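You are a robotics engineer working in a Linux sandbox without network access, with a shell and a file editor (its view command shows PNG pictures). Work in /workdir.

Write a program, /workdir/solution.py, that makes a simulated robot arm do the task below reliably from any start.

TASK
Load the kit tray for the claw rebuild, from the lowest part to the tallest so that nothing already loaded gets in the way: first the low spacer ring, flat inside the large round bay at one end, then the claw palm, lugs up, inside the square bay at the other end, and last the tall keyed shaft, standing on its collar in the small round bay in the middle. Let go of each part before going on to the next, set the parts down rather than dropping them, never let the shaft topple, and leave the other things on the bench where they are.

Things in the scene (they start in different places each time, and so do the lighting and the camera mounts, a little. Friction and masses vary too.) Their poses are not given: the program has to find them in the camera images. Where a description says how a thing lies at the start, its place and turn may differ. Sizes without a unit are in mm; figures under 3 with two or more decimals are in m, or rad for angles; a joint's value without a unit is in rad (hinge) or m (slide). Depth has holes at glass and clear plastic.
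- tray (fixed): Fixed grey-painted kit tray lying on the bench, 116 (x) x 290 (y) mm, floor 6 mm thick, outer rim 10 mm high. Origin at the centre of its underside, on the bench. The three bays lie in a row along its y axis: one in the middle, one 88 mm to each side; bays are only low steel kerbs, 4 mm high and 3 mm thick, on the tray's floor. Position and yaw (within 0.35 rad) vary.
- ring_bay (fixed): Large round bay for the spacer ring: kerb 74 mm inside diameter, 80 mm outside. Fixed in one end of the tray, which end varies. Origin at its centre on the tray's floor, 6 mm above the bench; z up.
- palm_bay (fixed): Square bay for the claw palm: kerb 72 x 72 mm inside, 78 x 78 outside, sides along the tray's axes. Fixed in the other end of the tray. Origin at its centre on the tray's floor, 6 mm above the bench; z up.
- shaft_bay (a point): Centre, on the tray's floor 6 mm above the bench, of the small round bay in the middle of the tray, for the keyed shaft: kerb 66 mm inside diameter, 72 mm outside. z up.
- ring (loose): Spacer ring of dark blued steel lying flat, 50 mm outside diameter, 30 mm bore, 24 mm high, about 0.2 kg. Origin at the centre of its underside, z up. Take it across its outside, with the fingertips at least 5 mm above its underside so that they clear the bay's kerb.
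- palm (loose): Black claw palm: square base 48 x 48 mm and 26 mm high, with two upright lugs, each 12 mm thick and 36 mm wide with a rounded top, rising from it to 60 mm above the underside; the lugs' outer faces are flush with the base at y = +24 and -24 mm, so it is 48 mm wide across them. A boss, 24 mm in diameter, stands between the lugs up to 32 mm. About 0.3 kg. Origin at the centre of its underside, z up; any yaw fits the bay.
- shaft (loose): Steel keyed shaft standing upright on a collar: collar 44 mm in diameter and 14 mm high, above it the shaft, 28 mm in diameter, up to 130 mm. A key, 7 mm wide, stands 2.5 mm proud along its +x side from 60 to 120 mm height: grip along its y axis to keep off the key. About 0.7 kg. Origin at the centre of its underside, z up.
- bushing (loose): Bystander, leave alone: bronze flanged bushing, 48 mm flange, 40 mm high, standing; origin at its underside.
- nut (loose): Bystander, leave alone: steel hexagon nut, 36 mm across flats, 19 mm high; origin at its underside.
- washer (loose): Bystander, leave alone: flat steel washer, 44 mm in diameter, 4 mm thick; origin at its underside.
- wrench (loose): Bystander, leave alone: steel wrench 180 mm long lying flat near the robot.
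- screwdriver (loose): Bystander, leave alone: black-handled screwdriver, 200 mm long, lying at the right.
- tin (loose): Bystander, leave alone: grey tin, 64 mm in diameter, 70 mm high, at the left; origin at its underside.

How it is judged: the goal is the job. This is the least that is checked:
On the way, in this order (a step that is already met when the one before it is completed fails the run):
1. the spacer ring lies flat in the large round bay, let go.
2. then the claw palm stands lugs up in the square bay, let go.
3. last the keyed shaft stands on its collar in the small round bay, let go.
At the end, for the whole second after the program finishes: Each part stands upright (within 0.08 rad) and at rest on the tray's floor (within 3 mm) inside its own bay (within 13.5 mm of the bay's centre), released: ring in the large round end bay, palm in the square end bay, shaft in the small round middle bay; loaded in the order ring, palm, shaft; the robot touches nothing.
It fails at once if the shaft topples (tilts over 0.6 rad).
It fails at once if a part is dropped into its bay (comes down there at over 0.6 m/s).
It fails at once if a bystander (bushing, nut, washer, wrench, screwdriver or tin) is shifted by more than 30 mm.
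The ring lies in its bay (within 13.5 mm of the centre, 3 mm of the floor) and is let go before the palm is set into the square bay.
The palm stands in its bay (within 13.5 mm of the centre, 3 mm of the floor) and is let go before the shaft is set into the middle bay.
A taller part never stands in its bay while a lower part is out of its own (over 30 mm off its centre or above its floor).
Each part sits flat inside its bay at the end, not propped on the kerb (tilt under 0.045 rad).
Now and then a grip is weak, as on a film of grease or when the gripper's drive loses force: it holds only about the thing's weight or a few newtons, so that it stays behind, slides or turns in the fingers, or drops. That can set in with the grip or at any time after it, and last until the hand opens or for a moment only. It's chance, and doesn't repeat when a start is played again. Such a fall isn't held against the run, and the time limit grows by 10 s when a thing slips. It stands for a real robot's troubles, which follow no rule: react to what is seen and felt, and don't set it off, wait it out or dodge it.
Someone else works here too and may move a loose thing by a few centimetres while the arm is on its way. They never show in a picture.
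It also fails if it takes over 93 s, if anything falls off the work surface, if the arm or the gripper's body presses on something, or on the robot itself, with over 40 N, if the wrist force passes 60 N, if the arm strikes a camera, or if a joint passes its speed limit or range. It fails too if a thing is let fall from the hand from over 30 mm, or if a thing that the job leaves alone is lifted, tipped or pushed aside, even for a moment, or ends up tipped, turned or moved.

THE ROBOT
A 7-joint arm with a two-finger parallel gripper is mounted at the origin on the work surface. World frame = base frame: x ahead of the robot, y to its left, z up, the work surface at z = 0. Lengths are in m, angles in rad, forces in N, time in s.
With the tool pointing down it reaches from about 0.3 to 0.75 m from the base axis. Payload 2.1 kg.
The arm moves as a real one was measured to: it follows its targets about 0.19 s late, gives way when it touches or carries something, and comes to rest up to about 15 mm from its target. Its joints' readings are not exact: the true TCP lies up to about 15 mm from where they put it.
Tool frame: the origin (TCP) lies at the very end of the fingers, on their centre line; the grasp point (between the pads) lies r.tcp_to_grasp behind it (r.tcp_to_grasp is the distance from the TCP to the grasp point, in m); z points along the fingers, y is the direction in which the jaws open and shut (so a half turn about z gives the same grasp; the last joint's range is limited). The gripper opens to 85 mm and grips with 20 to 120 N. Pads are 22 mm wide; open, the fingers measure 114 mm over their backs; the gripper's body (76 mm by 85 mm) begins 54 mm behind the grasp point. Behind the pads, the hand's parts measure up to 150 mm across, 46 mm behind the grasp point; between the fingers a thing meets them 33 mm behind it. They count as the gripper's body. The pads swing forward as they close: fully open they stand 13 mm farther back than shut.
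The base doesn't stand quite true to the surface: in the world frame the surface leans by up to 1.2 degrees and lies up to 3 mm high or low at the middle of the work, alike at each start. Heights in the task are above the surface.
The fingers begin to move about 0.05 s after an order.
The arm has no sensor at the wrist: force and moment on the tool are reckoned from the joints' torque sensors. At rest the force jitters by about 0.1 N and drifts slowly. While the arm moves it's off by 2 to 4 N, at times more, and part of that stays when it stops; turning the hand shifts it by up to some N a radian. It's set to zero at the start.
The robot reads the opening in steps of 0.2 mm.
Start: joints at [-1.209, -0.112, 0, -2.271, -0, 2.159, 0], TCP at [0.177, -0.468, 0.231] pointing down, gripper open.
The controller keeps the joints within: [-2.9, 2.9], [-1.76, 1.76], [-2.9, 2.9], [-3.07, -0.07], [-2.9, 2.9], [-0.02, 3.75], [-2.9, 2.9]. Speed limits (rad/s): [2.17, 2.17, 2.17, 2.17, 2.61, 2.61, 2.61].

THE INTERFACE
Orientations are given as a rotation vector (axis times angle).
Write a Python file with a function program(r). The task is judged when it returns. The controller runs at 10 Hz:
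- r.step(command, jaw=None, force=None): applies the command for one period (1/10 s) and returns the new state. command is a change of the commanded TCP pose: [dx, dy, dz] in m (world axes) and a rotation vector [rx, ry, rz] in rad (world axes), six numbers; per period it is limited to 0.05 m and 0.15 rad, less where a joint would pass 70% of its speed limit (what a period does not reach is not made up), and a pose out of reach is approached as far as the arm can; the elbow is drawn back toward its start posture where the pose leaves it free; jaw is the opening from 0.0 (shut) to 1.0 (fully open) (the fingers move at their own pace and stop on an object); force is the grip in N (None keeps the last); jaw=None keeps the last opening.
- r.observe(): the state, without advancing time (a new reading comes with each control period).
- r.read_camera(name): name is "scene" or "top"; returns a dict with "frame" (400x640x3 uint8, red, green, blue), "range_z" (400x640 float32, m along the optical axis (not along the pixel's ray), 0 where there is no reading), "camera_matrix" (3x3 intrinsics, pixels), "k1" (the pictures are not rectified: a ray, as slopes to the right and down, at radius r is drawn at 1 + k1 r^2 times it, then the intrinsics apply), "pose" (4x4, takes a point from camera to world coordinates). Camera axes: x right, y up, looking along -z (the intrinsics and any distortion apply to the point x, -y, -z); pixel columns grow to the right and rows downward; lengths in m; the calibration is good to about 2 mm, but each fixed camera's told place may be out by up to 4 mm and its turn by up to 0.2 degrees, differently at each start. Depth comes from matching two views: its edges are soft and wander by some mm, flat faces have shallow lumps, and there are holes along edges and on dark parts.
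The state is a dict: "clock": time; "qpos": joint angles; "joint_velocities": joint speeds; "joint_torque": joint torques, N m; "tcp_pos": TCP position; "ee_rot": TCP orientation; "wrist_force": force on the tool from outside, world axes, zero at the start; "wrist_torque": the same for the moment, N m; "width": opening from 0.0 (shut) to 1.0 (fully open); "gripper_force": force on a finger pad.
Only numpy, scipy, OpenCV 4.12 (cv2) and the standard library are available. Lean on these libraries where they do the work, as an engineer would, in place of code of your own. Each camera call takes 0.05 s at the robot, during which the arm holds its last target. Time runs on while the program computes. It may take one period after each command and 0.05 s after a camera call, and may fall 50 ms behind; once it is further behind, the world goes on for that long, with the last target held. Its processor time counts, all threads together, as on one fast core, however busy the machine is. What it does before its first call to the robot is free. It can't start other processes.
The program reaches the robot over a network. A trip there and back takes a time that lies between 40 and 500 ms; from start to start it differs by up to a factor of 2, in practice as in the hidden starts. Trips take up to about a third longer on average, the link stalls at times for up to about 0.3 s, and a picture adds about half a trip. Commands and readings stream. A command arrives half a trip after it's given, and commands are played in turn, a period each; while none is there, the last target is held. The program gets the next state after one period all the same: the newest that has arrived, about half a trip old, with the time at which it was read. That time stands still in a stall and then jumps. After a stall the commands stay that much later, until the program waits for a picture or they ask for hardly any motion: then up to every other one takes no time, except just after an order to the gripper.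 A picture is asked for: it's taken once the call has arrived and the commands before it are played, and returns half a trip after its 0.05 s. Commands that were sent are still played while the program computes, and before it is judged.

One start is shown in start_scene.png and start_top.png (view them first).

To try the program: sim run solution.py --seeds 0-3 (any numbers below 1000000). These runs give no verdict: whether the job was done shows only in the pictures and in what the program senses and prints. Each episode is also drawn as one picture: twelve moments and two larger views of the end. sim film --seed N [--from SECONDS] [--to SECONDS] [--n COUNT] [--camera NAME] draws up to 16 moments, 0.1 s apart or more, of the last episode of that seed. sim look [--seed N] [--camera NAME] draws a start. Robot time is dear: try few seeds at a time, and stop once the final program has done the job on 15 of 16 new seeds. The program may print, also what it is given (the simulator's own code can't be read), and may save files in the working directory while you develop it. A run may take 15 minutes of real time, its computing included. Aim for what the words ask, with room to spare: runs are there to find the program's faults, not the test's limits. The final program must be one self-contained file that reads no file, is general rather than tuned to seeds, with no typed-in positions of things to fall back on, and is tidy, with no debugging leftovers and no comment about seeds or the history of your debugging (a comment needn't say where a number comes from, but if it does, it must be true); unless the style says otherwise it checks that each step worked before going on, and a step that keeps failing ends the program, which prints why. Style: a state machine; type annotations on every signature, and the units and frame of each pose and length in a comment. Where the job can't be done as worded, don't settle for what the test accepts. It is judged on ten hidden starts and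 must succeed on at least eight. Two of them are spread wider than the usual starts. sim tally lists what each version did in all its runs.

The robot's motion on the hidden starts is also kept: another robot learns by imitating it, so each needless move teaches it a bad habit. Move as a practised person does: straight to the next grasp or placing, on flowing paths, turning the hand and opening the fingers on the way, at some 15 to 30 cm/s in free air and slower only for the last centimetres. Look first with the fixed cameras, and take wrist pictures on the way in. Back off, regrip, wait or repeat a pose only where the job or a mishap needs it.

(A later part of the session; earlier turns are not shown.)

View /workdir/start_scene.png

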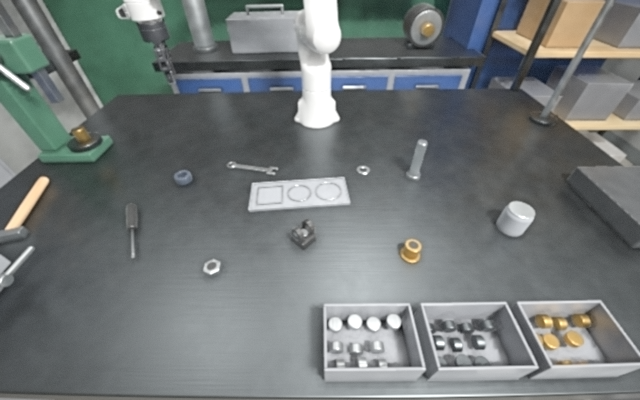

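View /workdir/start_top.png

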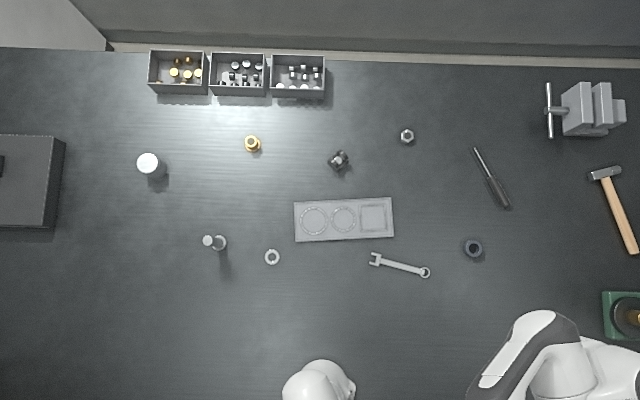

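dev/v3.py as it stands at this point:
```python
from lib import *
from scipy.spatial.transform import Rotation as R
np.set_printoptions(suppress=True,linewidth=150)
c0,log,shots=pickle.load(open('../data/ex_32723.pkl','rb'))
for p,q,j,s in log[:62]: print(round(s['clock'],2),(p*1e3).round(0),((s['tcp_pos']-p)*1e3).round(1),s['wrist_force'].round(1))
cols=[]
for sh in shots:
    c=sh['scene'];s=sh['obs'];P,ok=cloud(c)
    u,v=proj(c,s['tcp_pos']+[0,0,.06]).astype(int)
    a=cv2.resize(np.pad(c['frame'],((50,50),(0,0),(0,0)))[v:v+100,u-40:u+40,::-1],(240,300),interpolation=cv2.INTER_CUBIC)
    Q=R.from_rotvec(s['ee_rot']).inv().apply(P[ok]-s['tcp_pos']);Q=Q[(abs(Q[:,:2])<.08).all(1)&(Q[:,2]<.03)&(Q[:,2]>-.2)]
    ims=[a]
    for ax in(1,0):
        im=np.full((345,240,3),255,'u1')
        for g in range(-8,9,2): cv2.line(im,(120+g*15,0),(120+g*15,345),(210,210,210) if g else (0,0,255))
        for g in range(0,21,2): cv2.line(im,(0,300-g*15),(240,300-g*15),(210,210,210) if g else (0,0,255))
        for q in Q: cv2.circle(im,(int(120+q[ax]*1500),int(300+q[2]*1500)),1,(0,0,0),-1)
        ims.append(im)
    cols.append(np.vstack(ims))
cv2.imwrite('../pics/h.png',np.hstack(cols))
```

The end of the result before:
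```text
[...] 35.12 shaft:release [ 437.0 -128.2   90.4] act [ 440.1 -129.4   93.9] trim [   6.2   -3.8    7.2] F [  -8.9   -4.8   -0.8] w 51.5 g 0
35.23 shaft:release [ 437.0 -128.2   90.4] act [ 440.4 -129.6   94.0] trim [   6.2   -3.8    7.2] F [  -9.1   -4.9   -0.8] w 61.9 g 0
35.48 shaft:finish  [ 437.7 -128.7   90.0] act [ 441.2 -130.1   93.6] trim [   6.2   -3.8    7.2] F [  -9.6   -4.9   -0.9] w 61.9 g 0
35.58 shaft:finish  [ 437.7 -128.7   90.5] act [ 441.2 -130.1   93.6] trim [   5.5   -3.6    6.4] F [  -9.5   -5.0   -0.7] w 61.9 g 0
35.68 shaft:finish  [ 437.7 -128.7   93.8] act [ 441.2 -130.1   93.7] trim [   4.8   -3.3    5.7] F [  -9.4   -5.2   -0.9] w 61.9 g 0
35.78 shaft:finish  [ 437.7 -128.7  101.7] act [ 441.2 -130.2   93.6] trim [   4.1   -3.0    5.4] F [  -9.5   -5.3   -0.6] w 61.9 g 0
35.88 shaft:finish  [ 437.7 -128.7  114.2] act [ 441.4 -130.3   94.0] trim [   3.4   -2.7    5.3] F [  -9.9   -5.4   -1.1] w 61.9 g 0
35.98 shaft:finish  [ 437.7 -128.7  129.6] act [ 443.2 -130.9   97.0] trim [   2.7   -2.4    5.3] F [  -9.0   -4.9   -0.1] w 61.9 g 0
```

```bash
cd /workdir/dev; cat > idn.py <<'E'
import sys,pickle;sys.path.insert(0,'/workdir')
import numpy as np, solution as S
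from scipy.spatial.transform import Rotation as R
from scipy.optimize import least_squares
np.set_printoptions(suppress=True,linewidth=200,precision=4)
DH=[(0,.333,0),(0,0,-1),(0,.316,1),(.0825,0,1),(-.0825,.384,-1),(0,0,1),(.088,0,1)]
def jac(q,tcp):
    T=np.eye(4);c=[]
    for (a,d,al),t in zip(DH,q):
        al*=np.pi/2;ca,sa,ct,st=np.cos(al),np.sin(al),np.cos(t),np.sin(t)
        T=T@np.array([[ct,-st,0,a],[st*ca,ct*ca,-sa,-d*sa],[st*sa,ct*sa,ca,d*ca],[0,0,0,1]])
        c.append(np.r_[np.cross(T[:3,2],tcp-T[:3,3]),T[:3,2]])
    return np.array(c).T,T
runs=[]
c0,log,shots=pickle.load(open('../data/ex_32723.pkl','rb'))
runs.append([(p,R.from_rotvec(q),s,'') for p,q,j,s in log])
o=log[5][3];J,T=jac(o['qpos'],o['tcp_pos']);print(T[:3,:3].T@(o['tcp_pos']-T[:3,3]))
for k in('51689','53581'):
    log,pics=pickle.load(open(f'../data/r{k}.pkl','rb'));L=S.Camera(pics[0][2]).level
    runs.append([(L.to_local(st[:3]-off+tr[:3]),L.rot.inv()*R.from_rotvec(tr[3:])*S.pointing_down(st[3]),o,tag) for tag,st,tr,off,p,j,o in log])
D=[]
for run in runs:
  for i in range(4,len(run)):
    p,r,o,tag=run[i]
    cl=[run[i-k][2]['clock'] for k in range(5)]
    J,_=jac(o['qpos'],o['tcp_pos']);p,r=run[i-1][:2]
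    e=np.r_[p-o['tcp_pos'],(r*R.from_rotvec(o['ee_rot']).inv()).as_rotvec()]
    ok=np.all(abs(-np.diff(cl)-.1)<.03)
    J6=np.delete(J,2,1)
    D.append((J,e,o['joint_velocities'],ok,tag,o['clock'],np.linalg.solve(J6,e),o['qpos'],o['gripper_force']))
pickle.dump(D,open('D.pkl','wb'))
import cv2
im=np.full((1000,1800,3),255,'u1')
for n,j in enumerate((0,1,3,4,5,6)):
    ox,oy=300+600*(n%3),250+500*(n//3)
    for g in range(-4,5): cv2.line(im,(ox-290,oy+g*50),(ox+290,oy+g*50),(220,220,220) if g else (0,0,0))
    cv2.line(im,(ox,oy-240),(ox,oy+240),(0,0,0));cv2.putText(im,f'j{j+1}',(ox-280,oy-220),0,.8,(0,0,0))
    for J,e,v,ok,tag,t,dq,q,g in D:
        if ok and abs(v[j])<.19 and abs(dq[n])<.048: cv2.circle(im,(int(ox+v[j]*1500),int(oy-dq[n]*5000)),2,(0,0,255) if g>90 else (255,0,0),-1)
cv2.imwrite('../pics/h.png',im)
print(np.ptp([d[7] for d in D],axis=0))
E
python3 idn.py
```

View /workdir/pics/h.png

```text
[ 0.     -0.      0.2804]
[1.7744 1.2508 0.8551 1.0158 0.4823 0.6839 2.8277]
```

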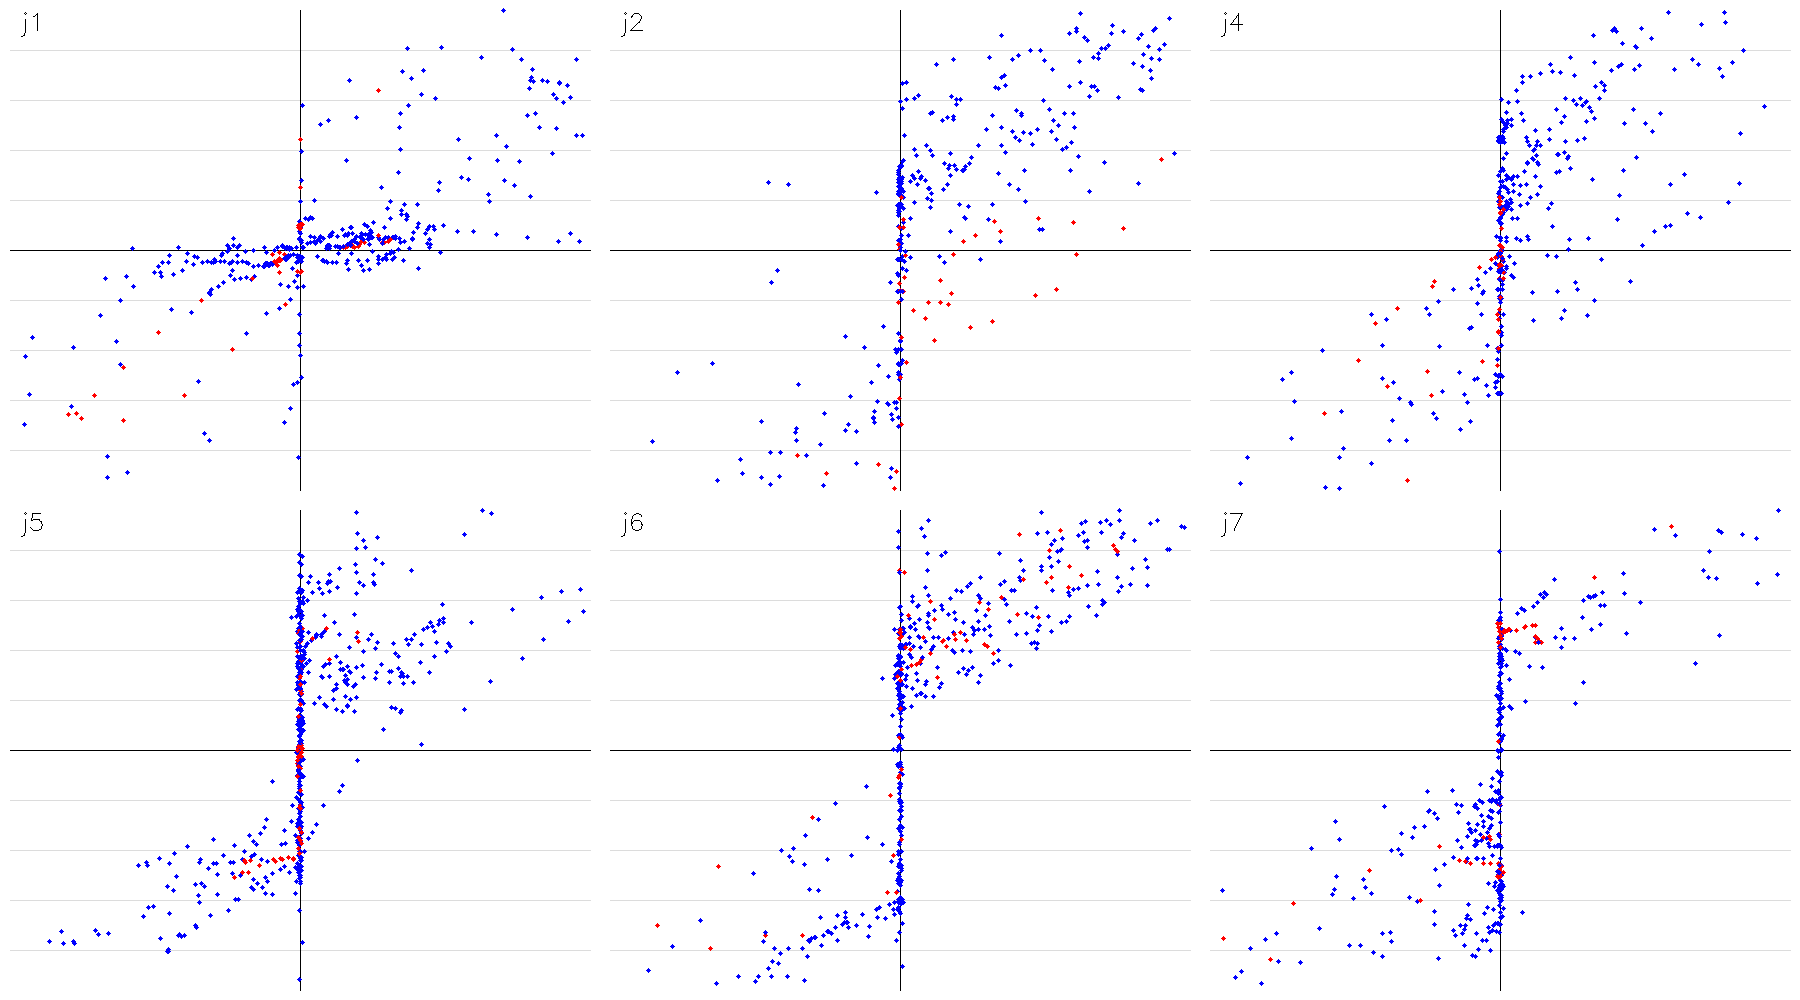

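```bash
cd /workdir/dev; cat > idn2.py <<'E'
import pickle,numpy as np
np.set_printoptions(suppress=True,linewidth=200,precision=4)
D=pickle.load(open('D.pkl','rb'));A=[];B=[];W=np.diag([1,1,1,.25,.25,.25])
for i in range(1,len(D)-1):
    J,e,v,ok,tag,t,dq,q,g=D[i]
    if not(ok and D[i+1][3]) or abs(v).max()>.45 or any(k in tag for k in('grip','release','lift','place')): continue
    m={'r':2,'p':3,'s':7}[tag[0]] if 'carry' in tag else 0
    a=(D[i+1][2]-D[i-1][2])/.2
    mv=abs(v)>.006;Js=W@J[:,~mv];Pn=np.eye(6)-(Js@np.linalg.pinv(Js,1e-2) if (~mv).any() else 0)
    tau=J[2]*m
    A.append(Pn@W@np.hstack([J*np.sign(v),J*v,J*a,(J*tau)[:,[1,3,5]]]));B.append(Pn@W@e)
A=np.vstack(A);B=np.concatenate(B);x=np.linalg.lstsq(A,B,rcond=None)[0]
print('dead',x[:7],'\nlag',x[7:14],'\nacc',x[14:21],'\ncompl',x[21:],np.std(A@x-B),len(B)//6)
for i in(200,300,400,600): J=D[i][0];print(J[:3,[1,3,5]]@(x[21:]*J[2,[1,3,5]]*7)*1e3)
E
python3 idn2.py
```

```text
dead [0.0029 0.004  0.0021 0.0031 0.0181 0.0139 0.0118] 
lag [0.1428 0.2157 0.1399 0.2234 0.1321 0.2471 0.167 ] 
acc [ 0.0094  0.018   0.0165  0.0152 -0.0001  0.012   0.0075] 
compl [ 0.0113 -0.0068  0.0014] 0.0021723606446730926 291
[-4.6913  3.4239  2.5228]
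[ 2.8578 -0.1682 12.9509]
[ 0.8139  0.2348 11.5563]
[ 2.0069 -1.2647 10.7231]
```

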